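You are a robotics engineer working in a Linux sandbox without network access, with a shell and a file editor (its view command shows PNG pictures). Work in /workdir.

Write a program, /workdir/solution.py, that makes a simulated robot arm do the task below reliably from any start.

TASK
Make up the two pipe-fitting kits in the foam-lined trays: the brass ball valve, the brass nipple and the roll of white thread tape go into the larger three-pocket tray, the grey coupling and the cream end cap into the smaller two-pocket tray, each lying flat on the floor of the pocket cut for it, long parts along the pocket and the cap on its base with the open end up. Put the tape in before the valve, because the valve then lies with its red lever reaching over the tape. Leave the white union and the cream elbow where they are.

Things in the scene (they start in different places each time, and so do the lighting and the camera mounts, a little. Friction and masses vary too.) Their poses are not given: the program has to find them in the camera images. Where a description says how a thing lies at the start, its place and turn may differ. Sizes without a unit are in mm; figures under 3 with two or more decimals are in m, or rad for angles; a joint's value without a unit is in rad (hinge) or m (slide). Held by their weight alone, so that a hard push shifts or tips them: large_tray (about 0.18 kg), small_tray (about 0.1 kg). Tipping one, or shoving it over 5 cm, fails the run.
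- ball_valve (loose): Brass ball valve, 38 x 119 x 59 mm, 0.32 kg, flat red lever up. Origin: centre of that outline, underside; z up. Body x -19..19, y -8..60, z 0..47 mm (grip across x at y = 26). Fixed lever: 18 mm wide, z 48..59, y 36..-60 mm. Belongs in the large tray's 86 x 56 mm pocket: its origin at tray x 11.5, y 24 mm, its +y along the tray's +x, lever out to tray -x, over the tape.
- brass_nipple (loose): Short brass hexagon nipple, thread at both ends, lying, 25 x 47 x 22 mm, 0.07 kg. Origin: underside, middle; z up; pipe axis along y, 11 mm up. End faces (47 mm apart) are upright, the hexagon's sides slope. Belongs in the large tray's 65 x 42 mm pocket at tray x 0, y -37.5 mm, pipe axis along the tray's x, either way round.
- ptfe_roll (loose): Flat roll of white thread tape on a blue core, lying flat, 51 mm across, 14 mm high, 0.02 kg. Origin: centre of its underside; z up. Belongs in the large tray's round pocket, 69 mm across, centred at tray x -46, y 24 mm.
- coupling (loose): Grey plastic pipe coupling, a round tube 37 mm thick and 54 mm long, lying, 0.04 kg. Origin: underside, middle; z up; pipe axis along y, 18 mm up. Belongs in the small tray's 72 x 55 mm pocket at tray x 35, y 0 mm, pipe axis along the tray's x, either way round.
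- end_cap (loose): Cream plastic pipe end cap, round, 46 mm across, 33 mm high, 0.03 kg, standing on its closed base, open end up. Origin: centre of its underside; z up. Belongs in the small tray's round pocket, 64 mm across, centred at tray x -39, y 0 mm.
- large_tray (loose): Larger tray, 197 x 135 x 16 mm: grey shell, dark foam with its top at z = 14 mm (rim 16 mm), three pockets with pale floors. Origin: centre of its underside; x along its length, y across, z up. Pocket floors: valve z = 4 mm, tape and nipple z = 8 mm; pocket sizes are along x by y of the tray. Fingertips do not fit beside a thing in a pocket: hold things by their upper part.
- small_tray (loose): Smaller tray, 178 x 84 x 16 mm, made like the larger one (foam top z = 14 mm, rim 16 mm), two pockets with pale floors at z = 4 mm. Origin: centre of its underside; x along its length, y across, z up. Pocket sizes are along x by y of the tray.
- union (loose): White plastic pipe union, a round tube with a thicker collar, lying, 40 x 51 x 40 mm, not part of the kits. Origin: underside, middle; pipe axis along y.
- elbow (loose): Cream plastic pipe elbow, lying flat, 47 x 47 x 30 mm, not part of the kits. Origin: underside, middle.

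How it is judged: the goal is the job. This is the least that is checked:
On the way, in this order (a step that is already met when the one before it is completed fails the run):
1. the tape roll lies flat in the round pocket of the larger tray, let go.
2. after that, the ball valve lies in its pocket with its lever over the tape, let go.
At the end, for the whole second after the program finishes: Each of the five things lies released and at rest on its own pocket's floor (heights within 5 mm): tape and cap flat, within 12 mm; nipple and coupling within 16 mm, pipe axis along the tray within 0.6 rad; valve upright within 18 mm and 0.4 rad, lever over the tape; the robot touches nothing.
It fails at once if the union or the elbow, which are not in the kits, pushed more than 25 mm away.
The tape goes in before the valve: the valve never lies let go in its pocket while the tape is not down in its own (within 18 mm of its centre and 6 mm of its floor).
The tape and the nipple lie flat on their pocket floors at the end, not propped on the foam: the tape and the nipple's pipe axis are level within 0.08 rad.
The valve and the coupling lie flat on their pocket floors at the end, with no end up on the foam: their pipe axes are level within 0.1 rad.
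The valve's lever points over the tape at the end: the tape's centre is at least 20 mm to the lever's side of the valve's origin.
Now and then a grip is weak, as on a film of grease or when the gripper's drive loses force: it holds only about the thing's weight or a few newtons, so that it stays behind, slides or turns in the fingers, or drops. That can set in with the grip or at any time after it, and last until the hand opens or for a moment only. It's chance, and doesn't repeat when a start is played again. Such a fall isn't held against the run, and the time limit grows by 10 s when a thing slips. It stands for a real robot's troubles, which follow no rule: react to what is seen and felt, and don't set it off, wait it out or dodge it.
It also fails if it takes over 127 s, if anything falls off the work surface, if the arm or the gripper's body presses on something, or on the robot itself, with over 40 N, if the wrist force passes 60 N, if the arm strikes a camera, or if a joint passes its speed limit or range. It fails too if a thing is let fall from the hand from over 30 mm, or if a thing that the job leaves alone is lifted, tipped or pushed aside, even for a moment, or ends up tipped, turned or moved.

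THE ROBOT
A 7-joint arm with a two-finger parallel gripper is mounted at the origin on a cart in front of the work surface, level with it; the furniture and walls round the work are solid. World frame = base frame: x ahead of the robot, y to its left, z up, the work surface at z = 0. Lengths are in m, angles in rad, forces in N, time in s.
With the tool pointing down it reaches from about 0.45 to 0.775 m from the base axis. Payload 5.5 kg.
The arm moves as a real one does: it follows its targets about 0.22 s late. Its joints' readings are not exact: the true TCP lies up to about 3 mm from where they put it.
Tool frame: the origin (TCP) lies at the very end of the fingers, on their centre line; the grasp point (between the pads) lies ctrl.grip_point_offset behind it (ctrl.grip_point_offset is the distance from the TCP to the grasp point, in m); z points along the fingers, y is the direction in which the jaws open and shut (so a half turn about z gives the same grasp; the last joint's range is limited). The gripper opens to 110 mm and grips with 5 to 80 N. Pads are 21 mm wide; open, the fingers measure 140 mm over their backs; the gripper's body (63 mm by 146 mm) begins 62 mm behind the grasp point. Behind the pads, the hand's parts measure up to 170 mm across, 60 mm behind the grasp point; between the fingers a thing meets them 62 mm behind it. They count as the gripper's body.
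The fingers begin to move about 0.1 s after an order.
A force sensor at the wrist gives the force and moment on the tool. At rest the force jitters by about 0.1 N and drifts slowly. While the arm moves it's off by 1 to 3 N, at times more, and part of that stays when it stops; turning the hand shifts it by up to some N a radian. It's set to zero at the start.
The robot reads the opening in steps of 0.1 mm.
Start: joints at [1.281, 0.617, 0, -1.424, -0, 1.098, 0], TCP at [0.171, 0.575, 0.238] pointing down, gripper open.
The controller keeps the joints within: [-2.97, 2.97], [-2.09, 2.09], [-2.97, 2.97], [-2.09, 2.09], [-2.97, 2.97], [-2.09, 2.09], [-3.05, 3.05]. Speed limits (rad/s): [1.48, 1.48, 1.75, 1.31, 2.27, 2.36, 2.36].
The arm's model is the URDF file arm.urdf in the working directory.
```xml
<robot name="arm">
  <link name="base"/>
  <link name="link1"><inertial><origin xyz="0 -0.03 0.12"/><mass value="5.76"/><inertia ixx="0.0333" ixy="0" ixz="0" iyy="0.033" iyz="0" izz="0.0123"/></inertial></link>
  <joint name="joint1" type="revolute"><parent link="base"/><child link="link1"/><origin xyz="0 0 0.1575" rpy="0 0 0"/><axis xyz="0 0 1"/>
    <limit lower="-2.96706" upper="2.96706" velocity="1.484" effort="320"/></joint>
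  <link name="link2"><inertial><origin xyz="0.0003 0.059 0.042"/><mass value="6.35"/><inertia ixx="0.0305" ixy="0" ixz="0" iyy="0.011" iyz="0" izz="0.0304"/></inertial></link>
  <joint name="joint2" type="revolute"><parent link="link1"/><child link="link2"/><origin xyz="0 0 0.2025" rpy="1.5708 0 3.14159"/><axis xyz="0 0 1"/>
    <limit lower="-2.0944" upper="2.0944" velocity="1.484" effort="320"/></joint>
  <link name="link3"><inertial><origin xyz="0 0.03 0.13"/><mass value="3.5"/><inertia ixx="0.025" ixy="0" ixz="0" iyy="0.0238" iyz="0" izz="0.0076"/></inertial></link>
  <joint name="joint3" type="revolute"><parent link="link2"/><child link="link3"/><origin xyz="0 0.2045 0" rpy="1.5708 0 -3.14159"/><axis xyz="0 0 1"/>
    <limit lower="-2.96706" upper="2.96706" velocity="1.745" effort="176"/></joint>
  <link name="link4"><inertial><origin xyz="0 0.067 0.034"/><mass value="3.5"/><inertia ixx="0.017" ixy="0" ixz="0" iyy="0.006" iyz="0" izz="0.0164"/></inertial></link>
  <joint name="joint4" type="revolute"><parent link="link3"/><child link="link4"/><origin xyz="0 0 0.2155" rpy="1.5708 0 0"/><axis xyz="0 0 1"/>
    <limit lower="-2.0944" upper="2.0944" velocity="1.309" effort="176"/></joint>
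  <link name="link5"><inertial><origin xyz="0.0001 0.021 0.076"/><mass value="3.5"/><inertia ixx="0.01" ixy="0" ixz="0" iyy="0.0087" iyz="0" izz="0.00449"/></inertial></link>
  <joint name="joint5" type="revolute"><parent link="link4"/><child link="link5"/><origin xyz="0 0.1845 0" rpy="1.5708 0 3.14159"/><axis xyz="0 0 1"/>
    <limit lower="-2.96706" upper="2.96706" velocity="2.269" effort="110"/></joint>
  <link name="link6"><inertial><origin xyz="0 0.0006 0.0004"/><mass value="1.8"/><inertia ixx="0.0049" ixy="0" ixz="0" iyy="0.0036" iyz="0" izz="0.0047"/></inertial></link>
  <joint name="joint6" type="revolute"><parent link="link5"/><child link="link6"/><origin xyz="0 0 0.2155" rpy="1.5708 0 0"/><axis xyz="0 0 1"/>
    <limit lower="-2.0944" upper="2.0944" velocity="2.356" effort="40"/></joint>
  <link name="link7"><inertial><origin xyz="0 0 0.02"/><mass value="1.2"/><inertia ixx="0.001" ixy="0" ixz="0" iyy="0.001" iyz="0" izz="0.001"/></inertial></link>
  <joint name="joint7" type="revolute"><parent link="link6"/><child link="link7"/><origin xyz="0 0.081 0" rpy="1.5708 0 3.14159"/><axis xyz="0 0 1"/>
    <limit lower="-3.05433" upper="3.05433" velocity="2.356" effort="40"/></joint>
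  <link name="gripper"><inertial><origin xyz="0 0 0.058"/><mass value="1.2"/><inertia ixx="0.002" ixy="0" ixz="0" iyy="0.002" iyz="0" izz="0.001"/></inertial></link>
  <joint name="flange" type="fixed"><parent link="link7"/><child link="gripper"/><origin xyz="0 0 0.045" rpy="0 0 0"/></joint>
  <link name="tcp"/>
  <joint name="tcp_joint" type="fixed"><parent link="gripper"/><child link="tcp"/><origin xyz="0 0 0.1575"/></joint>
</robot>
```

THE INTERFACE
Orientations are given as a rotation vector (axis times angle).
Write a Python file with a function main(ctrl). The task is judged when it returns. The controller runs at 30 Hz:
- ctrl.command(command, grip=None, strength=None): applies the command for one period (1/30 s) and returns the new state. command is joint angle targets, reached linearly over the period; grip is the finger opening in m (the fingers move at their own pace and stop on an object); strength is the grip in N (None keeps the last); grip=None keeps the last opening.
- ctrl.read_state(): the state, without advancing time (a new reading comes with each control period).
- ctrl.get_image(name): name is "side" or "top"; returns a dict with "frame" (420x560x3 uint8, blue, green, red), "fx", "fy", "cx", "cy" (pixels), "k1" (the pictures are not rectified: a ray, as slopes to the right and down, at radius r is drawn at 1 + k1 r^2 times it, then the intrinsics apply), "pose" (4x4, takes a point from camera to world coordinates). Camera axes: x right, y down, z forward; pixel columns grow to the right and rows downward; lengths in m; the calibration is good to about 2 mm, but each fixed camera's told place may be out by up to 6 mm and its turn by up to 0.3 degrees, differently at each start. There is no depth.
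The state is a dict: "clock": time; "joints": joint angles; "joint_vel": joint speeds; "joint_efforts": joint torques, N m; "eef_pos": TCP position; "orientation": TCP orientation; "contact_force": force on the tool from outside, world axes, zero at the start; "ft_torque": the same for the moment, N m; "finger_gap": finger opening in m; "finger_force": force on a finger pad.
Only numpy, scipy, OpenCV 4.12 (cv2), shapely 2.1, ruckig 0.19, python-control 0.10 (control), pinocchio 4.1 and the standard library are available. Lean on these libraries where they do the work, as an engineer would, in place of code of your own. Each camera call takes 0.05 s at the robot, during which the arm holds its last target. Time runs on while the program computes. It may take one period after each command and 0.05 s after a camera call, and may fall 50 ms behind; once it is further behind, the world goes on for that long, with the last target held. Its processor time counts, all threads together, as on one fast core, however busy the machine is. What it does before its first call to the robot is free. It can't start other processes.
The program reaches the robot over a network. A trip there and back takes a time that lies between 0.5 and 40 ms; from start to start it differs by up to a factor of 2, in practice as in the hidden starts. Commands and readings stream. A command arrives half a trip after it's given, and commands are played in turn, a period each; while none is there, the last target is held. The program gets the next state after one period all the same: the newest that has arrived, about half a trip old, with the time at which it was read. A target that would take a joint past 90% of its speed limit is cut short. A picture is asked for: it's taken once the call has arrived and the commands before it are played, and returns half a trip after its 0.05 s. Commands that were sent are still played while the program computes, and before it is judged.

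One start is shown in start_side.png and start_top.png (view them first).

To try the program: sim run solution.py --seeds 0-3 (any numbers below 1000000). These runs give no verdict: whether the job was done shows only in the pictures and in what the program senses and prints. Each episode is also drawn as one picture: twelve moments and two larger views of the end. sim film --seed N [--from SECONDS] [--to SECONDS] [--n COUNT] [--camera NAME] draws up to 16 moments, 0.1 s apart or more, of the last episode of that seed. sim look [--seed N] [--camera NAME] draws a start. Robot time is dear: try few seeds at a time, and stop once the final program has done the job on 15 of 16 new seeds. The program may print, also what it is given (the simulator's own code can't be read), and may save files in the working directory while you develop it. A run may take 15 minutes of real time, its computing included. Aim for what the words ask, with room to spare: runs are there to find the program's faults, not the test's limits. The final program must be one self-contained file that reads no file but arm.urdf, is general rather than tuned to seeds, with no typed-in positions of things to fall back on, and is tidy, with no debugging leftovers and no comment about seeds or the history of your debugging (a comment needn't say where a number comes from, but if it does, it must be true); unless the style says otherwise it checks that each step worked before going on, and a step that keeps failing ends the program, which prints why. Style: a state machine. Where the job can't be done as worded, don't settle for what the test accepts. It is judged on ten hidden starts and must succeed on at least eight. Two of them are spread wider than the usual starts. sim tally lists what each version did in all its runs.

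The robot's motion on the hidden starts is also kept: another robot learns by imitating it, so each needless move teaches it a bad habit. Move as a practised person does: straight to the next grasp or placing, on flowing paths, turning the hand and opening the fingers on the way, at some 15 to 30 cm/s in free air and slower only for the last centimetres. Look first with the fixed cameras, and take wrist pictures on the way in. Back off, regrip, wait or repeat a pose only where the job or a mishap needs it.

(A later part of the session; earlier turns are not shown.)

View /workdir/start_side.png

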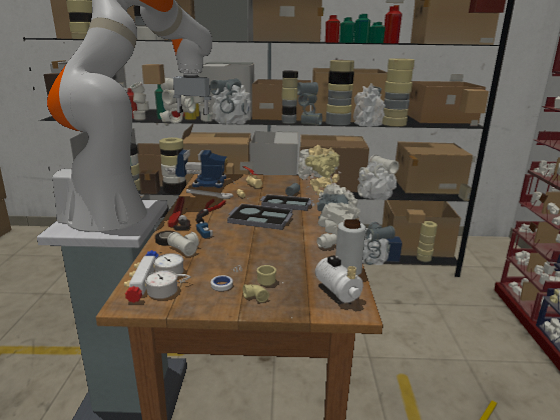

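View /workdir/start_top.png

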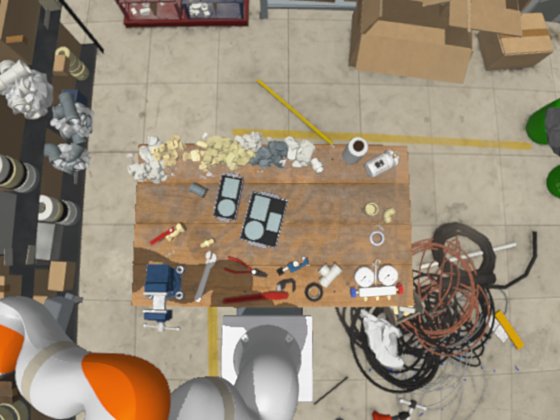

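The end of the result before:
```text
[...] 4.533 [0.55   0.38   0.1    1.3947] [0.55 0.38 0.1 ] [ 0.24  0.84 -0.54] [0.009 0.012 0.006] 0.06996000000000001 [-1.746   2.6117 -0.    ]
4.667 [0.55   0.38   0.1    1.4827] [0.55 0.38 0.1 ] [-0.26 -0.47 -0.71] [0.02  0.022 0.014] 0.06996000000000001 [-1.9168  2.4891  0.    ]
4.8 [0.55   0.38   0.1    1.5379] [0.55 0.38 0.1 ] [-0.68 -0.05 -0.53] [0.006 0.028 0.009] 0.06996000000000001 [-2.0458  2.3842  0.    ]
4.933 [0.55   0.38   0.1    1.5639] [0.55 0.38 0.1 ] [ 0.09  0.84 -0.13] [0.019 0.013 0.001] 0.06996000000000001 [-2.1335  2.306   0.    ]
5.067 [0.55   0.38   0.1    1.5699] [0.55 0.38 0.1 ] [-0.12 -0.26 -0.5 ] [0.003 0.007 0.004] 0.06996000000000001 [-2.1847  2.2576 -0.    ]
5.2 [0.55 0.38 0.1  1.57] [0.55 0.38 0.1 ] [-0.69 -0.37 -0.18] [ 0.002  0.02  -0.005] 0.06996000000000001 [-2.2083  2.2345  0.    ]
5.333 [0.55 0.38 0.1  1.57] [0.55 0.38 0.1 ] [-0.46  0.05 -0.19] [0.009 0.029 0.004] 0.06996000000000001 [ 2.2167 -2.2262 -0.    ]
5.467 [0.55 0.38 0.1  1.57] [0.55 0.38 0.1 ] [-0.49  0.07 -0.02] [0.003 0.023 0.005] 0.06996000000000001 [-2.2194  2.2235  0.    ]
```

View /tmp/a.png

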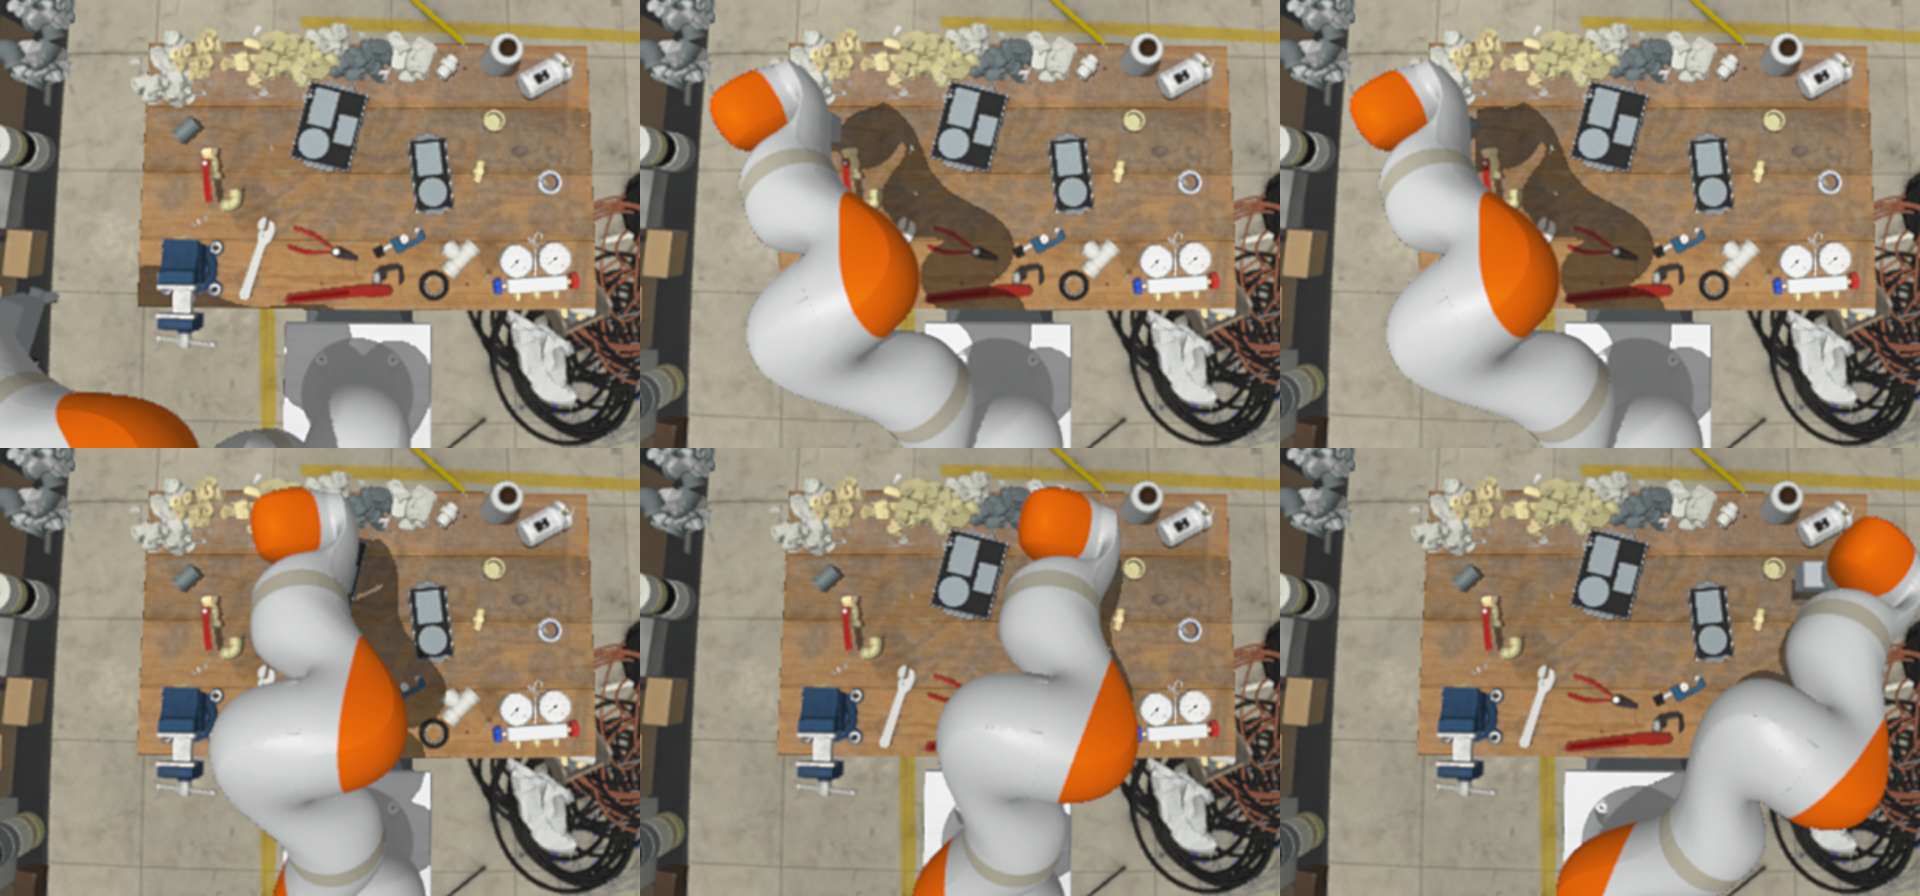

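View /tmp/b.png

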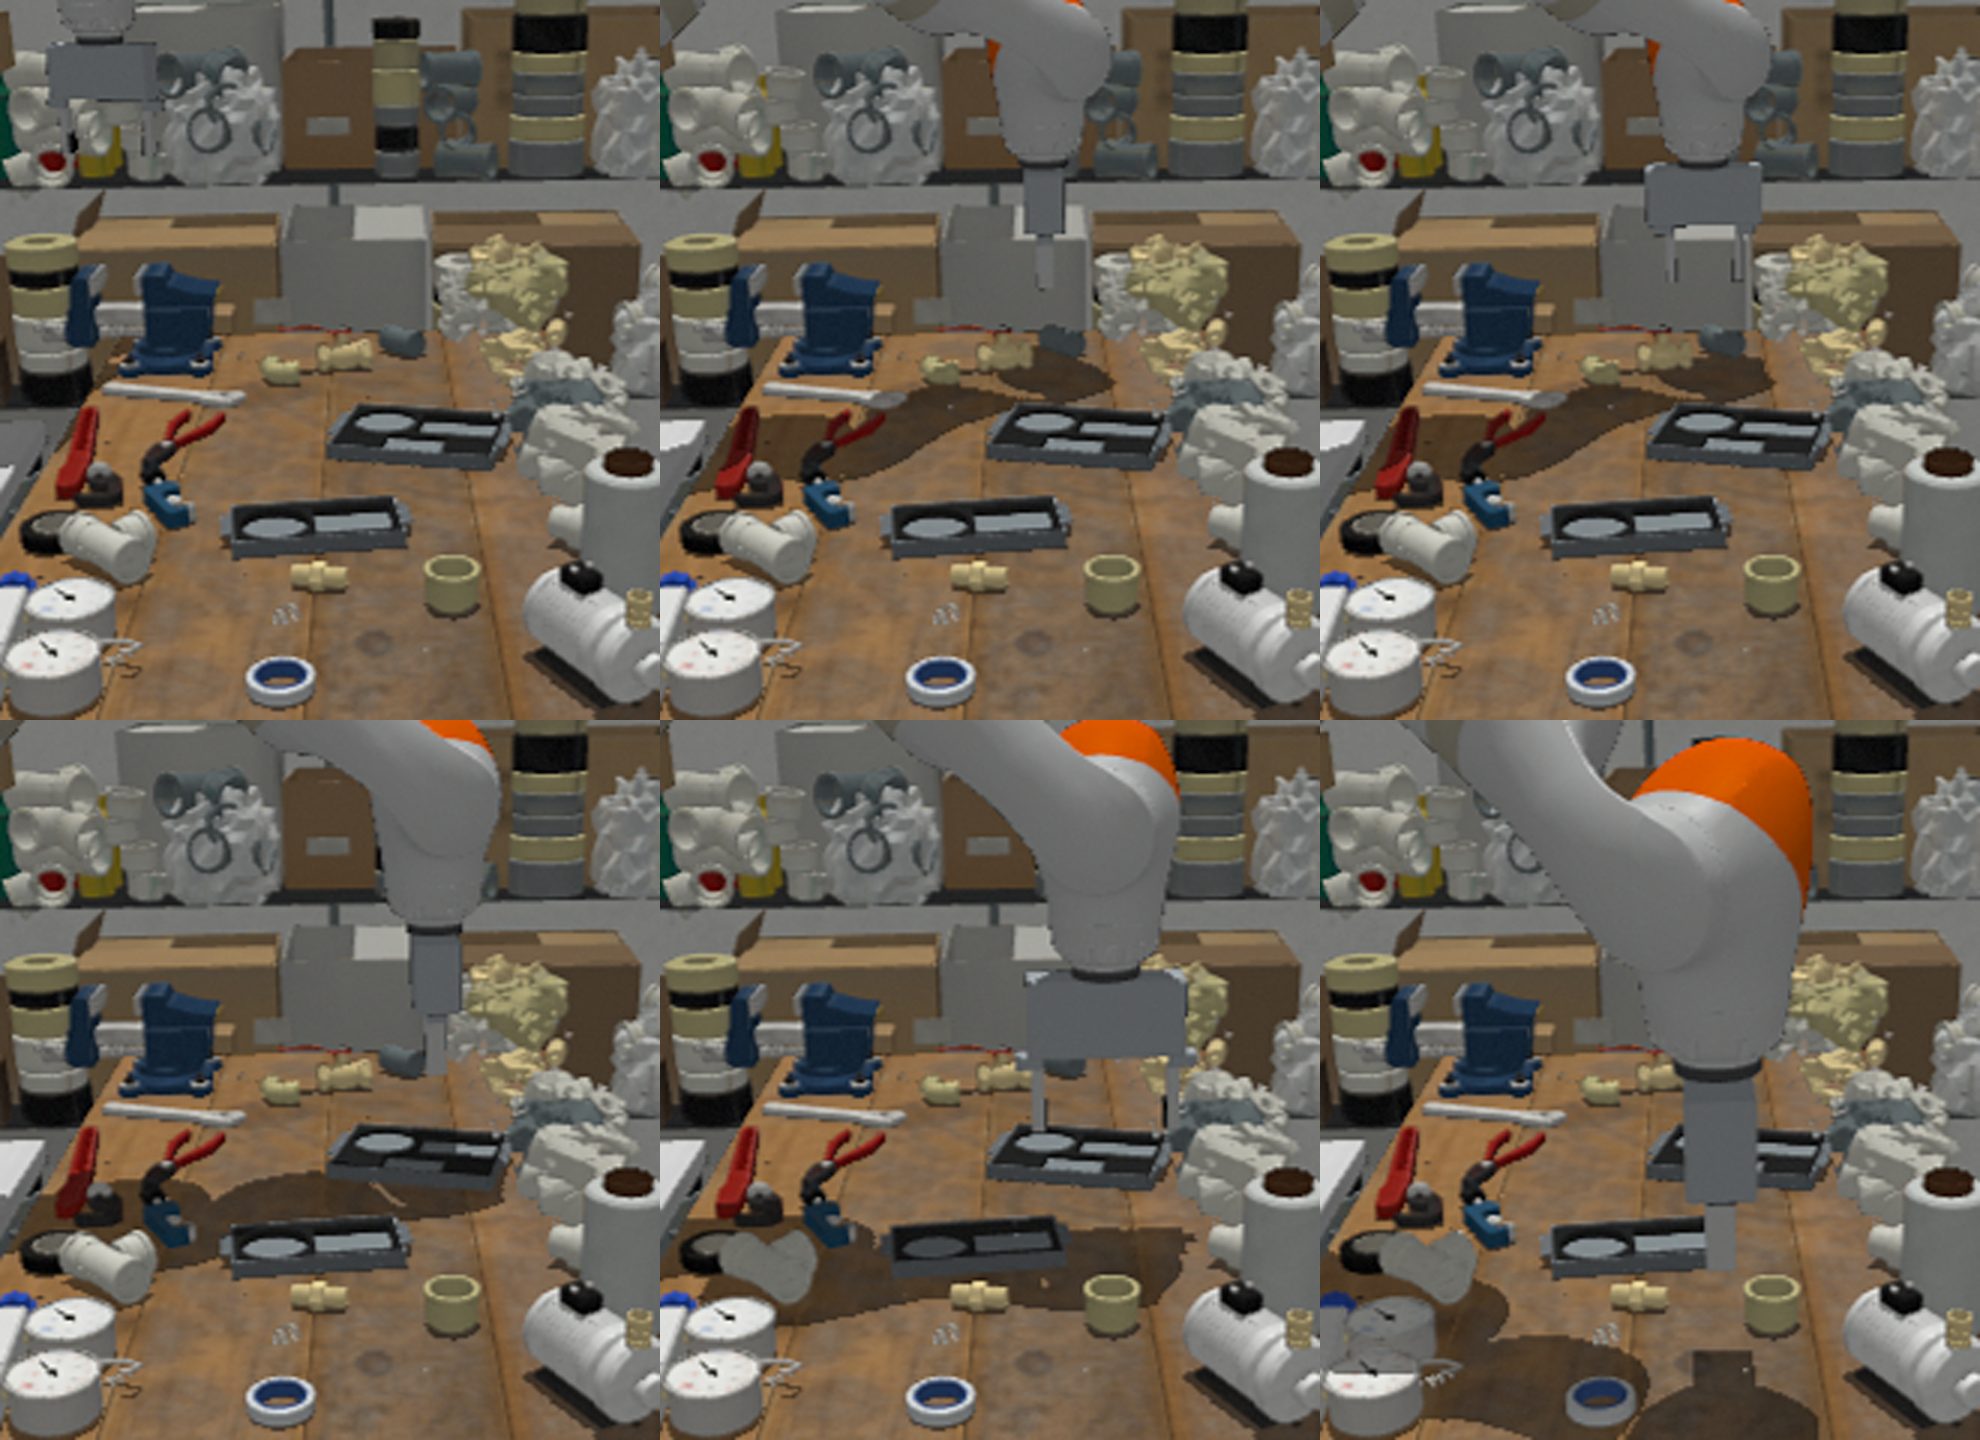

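```bash
cd /workdir; cat > dev/cal.py <<'E'
import pickle,glob,cv2,numpy as np
np.set_printoptions(precision=2,suppress=True,linewidth=200)
def proj(c,P):
    T=c['pose'];p=(P-T[:3,3])@T[:3,:3];u=p[...,:2]/p[...,2:];u=u*(1+c['k1']*(u**2).sum(-1,keepdims=True))
    return u*[c['fx'],c['fy']]+[c['cx'],c['cy']]
def rect(c,z=0,res=.001,x=(0.05,.95),y=(-.6,.6)):
    X,Y=np.meshgrid(np.arange(x[1],x[0],-res),np.arange(y[1],y[0],-res),indexing='ij')
    uv=proj(c,np.stack([X,Y,X*0+z],-1)).astype('f4')
    return cv2.remap(c['frame'],uv[...,0],uv[...,1],cv2.INTER_CUBIC)
if __name__=='__main__':
  D=[pickle.load(open(f,'rb')) for f in sorted(glob.glob('data/g*.pkl'))]
  for d in D:
    for n in('top','side'):
        c=d[n];print(n,np.array([c[k] for k in('fx','cx','cy')]),round(c['k1'],3),c['pose'][:3,3]*1000,end=' ')
    print(np.std(d['top']['frame']*1.-d['top2']['frame']))
  R=[rect(d['top']) for d in D]
  def g(r):
    a=cv2.cvtColor(r,cv2.COLOR_BGR2LAB)[...,1].astype('f4')+cv2.cvtColor(r,cv2.COLOR_BGR2LAB)[...,0]*.3;return a-cv2.GaussianBlur(a,(0,0),10)
  G=[g(r) for r in R]
  for nm,(x,y) in dict(pliers=(.38,.08),tee=(.34,-.2),gauge=(.32,-.39),pile=(.8,.1),can=(.8,-.36),cart=(.14,-.15),corner=(.25,-.49)).items():
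    i,j=int((.95-x)*1000),int((.6-y)*1000);o=[]
    for a in G:
        m=cv2.matchTemplate(a[i-70:i+70,j-70:j+70],G[0][i-50:i+50,j-50:j+50],cv2.TM_CCOEFF_NORMED)
        o.append(20-np.array(np.unravel_index(m.argmax(),m.shape)))
    o=np.array(o,float);print(nm,'x',(o-o.mean(0))[:,0].round(),'y',(o-o.mean(0))[:,1].round())
  M=np.median(R,0).astype('u1')
  for x in np.arange(.1,.95,.1): cv2.putText(M,'%.1f'%x,(0,int((.95-x)*1000)),0,.5,(0,0,255));cv2.line(M,(0,int((.95-x)*1000)),(1200,int((.95-x)*1000)),(0,255,0))
  for y in np.arange(-.5,.55,.1): cv2.putText(M,'%.1f'%y,(int((.6-y)*1000),15),0,.5,(0,0,255));cv2.line(M,(int((.6-y)*1000),0),(int((.6-y)*1000),900),(0,255,0))
  cv2.circle(M,(600,950),775,(255,0,0));cv2.circle(M,(600,950),450,(255,0,0))
  cv2.imwrite('/tmp/a.png',M)
  cv2.imwrite('/tmp/b.png',np.vstack([np.hstack([r[100:560,80:1120] for r in R[i:i+2]]) for i in range(0,8,2)]))
E
python3 dev/cal.py
```

View /tmp/a.png

View /tmp/b.png

```text
top [375.55 277.66 207.4 ] -0.089 [ 390.88  -10.89 1341.28] side [429.7  274.84 207.7 ] 0.003 [  536.92 -1252.5    523.08] 0.7360767605286899
top [375.55 277.66 207.4 ] -0.089 [ 390.66  -21.58 1336.8 ] side [429.7  274.84 207.7 ] 0.003 [  554.51 -1247.51   546.28] 0.748116830897734
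top [375.55 277.66 207.4 ] -0.089 [ 392.85  -23.38 1333.4 ] side [429.7  274.84 207.7 ] 0.003 [  543.52 -1246.24   546.84] 0.7536089492383472
top [375.55 277.66 207.4 ] -0.089 [ 392.18  -29.54 1360.59] side [429.7  274.84 207.7 ] 0.003 [  536.54 -1255.02   538.06] 0.7741703351519921
top [375.55 277.66 207.4 ] -0.089 [ 376.93  -29.11 1365.67] side [429.7  274.84 207.7 ] 0.003 [  559.59 -1252.57   541.37] 0.7528298245974295
top [375.55 277.66 207.4 ] -0.089 [ 367.27  -23.19 1363.41] side [429.7  274.84 207.7 ] 0.003 [  565.46 -1257.71   532.16] 0.7606646675930141
top [375.55 277.66 207.4 ] -0.089 [ 375.05  -41.92 1364.3 ] side [429.7  274.84 207.7 ] 0.003 [  539.77 -1257.57   547.3 ] 0.7650286140012955
top [375.55 277.66 207.4 ] -0.089 [ 391.98  -12.66 1333.52] side [429.7  274.84 207.7 ] 0.003 [  538.72 -1271.52   517.34] 0.7805974394205542
top [375.55 277.66 207.4 ] -0.089 [ 366.14  -16.74 1355.26] side [429.7  274.84 207.7 ] 0.003 [  565.42 -1244.4    540.08] 0.7477886315226739
Traceback (most recent call last):
  File "/workdir/dev/cal.py", line 23, in <module>
    m=cv2.matchTemplate(a[i-70:i+70,j-70:j+70],G[0][i-50:i+50,j-50:j+50],cv2.TM_CCOEFF_NORMED)
cv2.error: OpenCV(4.12.0) /io/opencv/modules/imgproc/src/templmatch.cpp:1168: error: (-215:Assertion failed) (depth == CV_8U || depth == CV_32F) && type == _templ.type() && _img.dims() <= 2 in function 'matchTemplate'
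```

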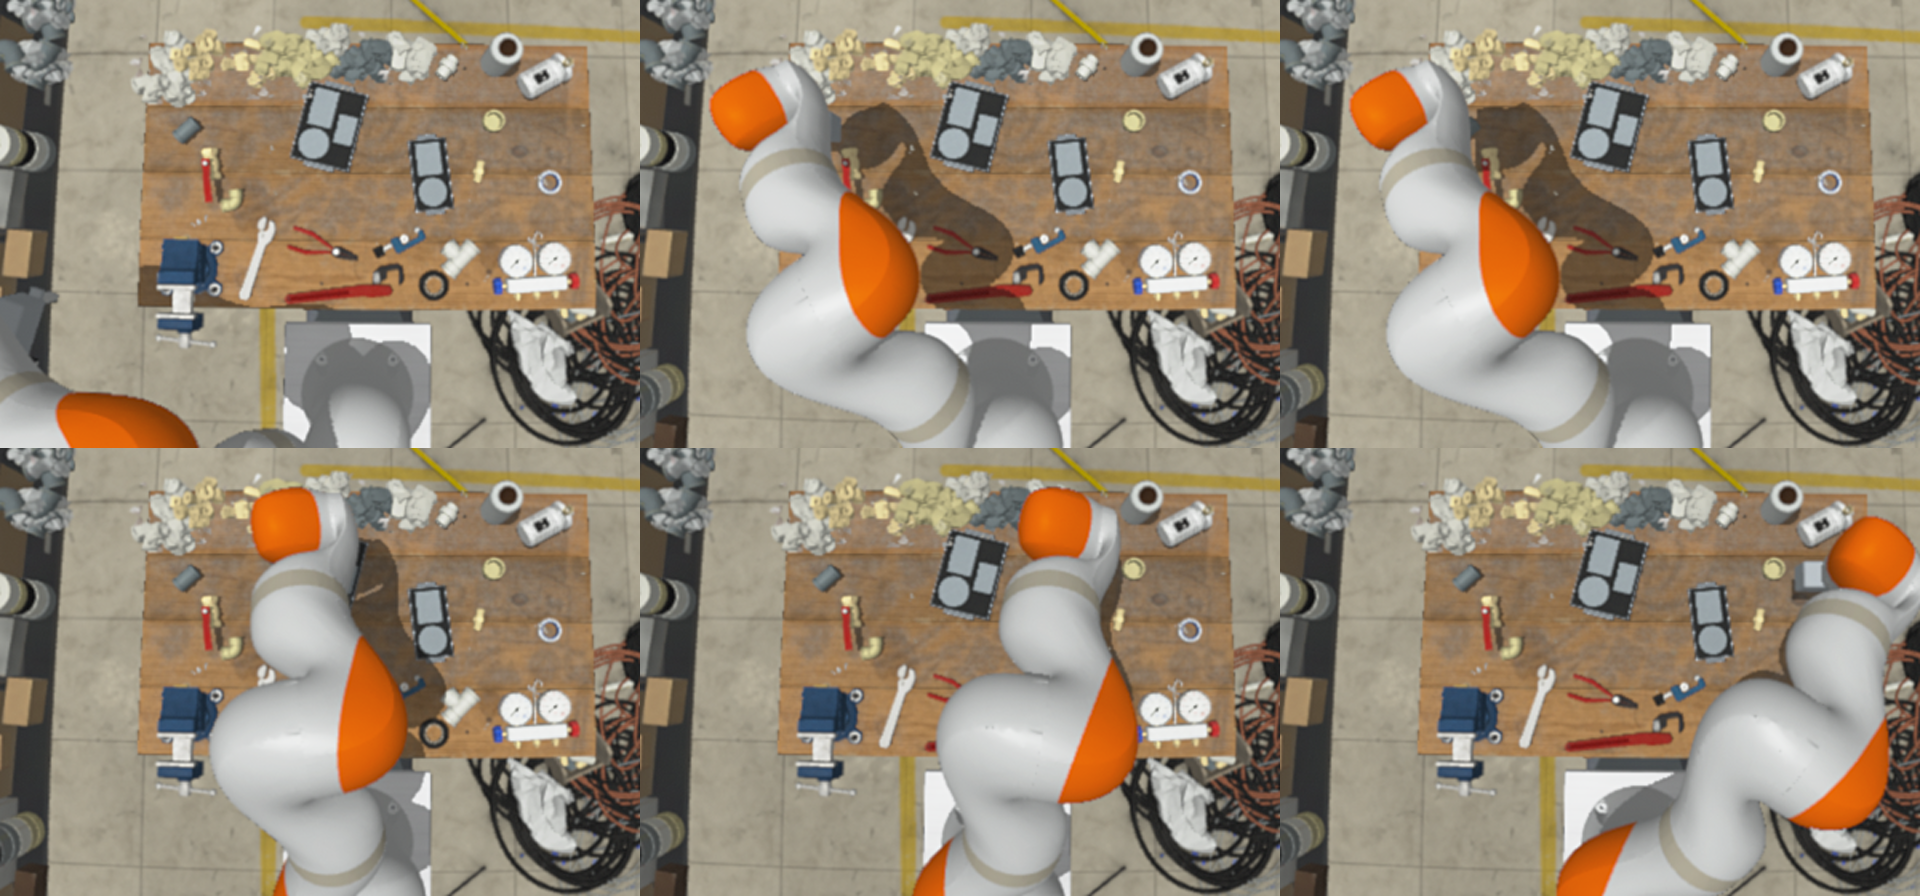

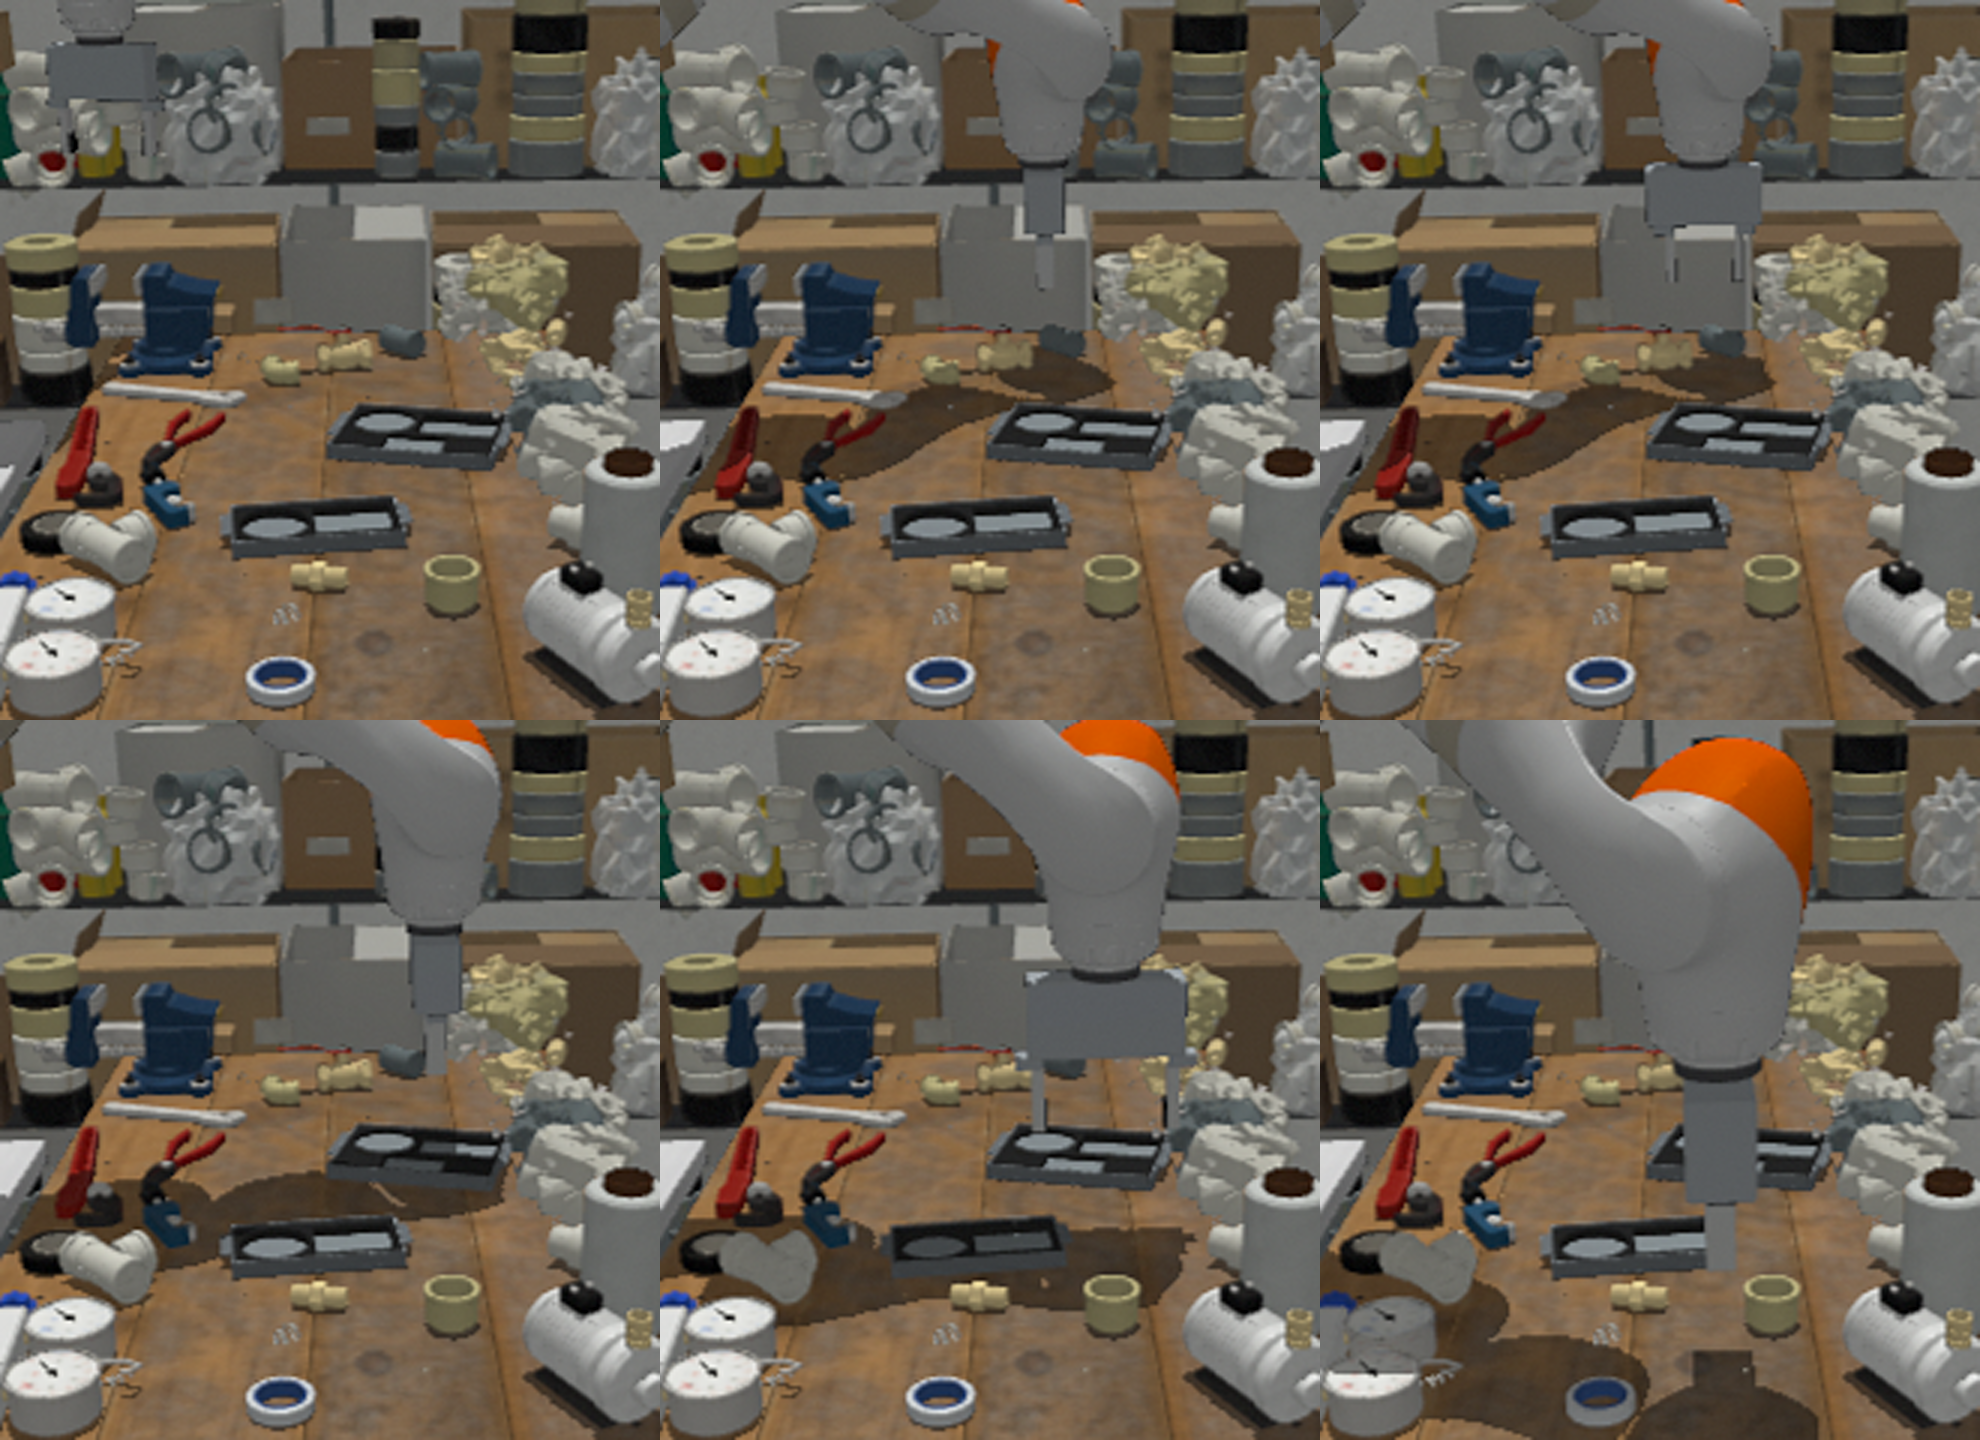

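```bash
cd /workdir; sed -i 's/G=\[g(r) for r in R\]/G=[g(r).astype("f4") for r in R]/' dev/cal.py; python3 dev/cal.py | tail -7
```

View /tmp/a.png

View /tmp/b.png

```text
pliers x [ 4. -4. -5. -1.  4.  0.  0.  2. -2.] y [ 2.  7.  2. -5.  2.  1. -3.  1. -3.]
tee x [ 3. -4. -6. -1.  5. -1.  1.  2. -2.] y [ 1.  7.  3. -7.  2.  1. -3. -2. -3.]
gauge x [ 2. -4. -7.  0.  4. -2.  1.  3. -1.] y [-1.  8.  3. -7.  1.  2. -4. -1. -3.]
pile x [ 4. -5. -8. -1.  6. -1.  1.  1.  1.] y [-1.  7. -0. -4.  3. -1.  1. -0. -3.]
can x [ 3. -5. -9.  1.  6. -1.  3.  3.  1.] y [-3.  8.  2. -5.  0.  1.  0. -1. -4.]
cart x [ 4. -3. -4. -0.  4. -0.  1.  3. -1.] y [ 3.  6.  2. -7. -4.  0. -3.  1. -2.]
corner x [ 2. -3. -6.  0.  4. -2.  2.  4. -3.] y [ 0.  7.  3. -8.  1.  1. -4. -1. -3.]
```

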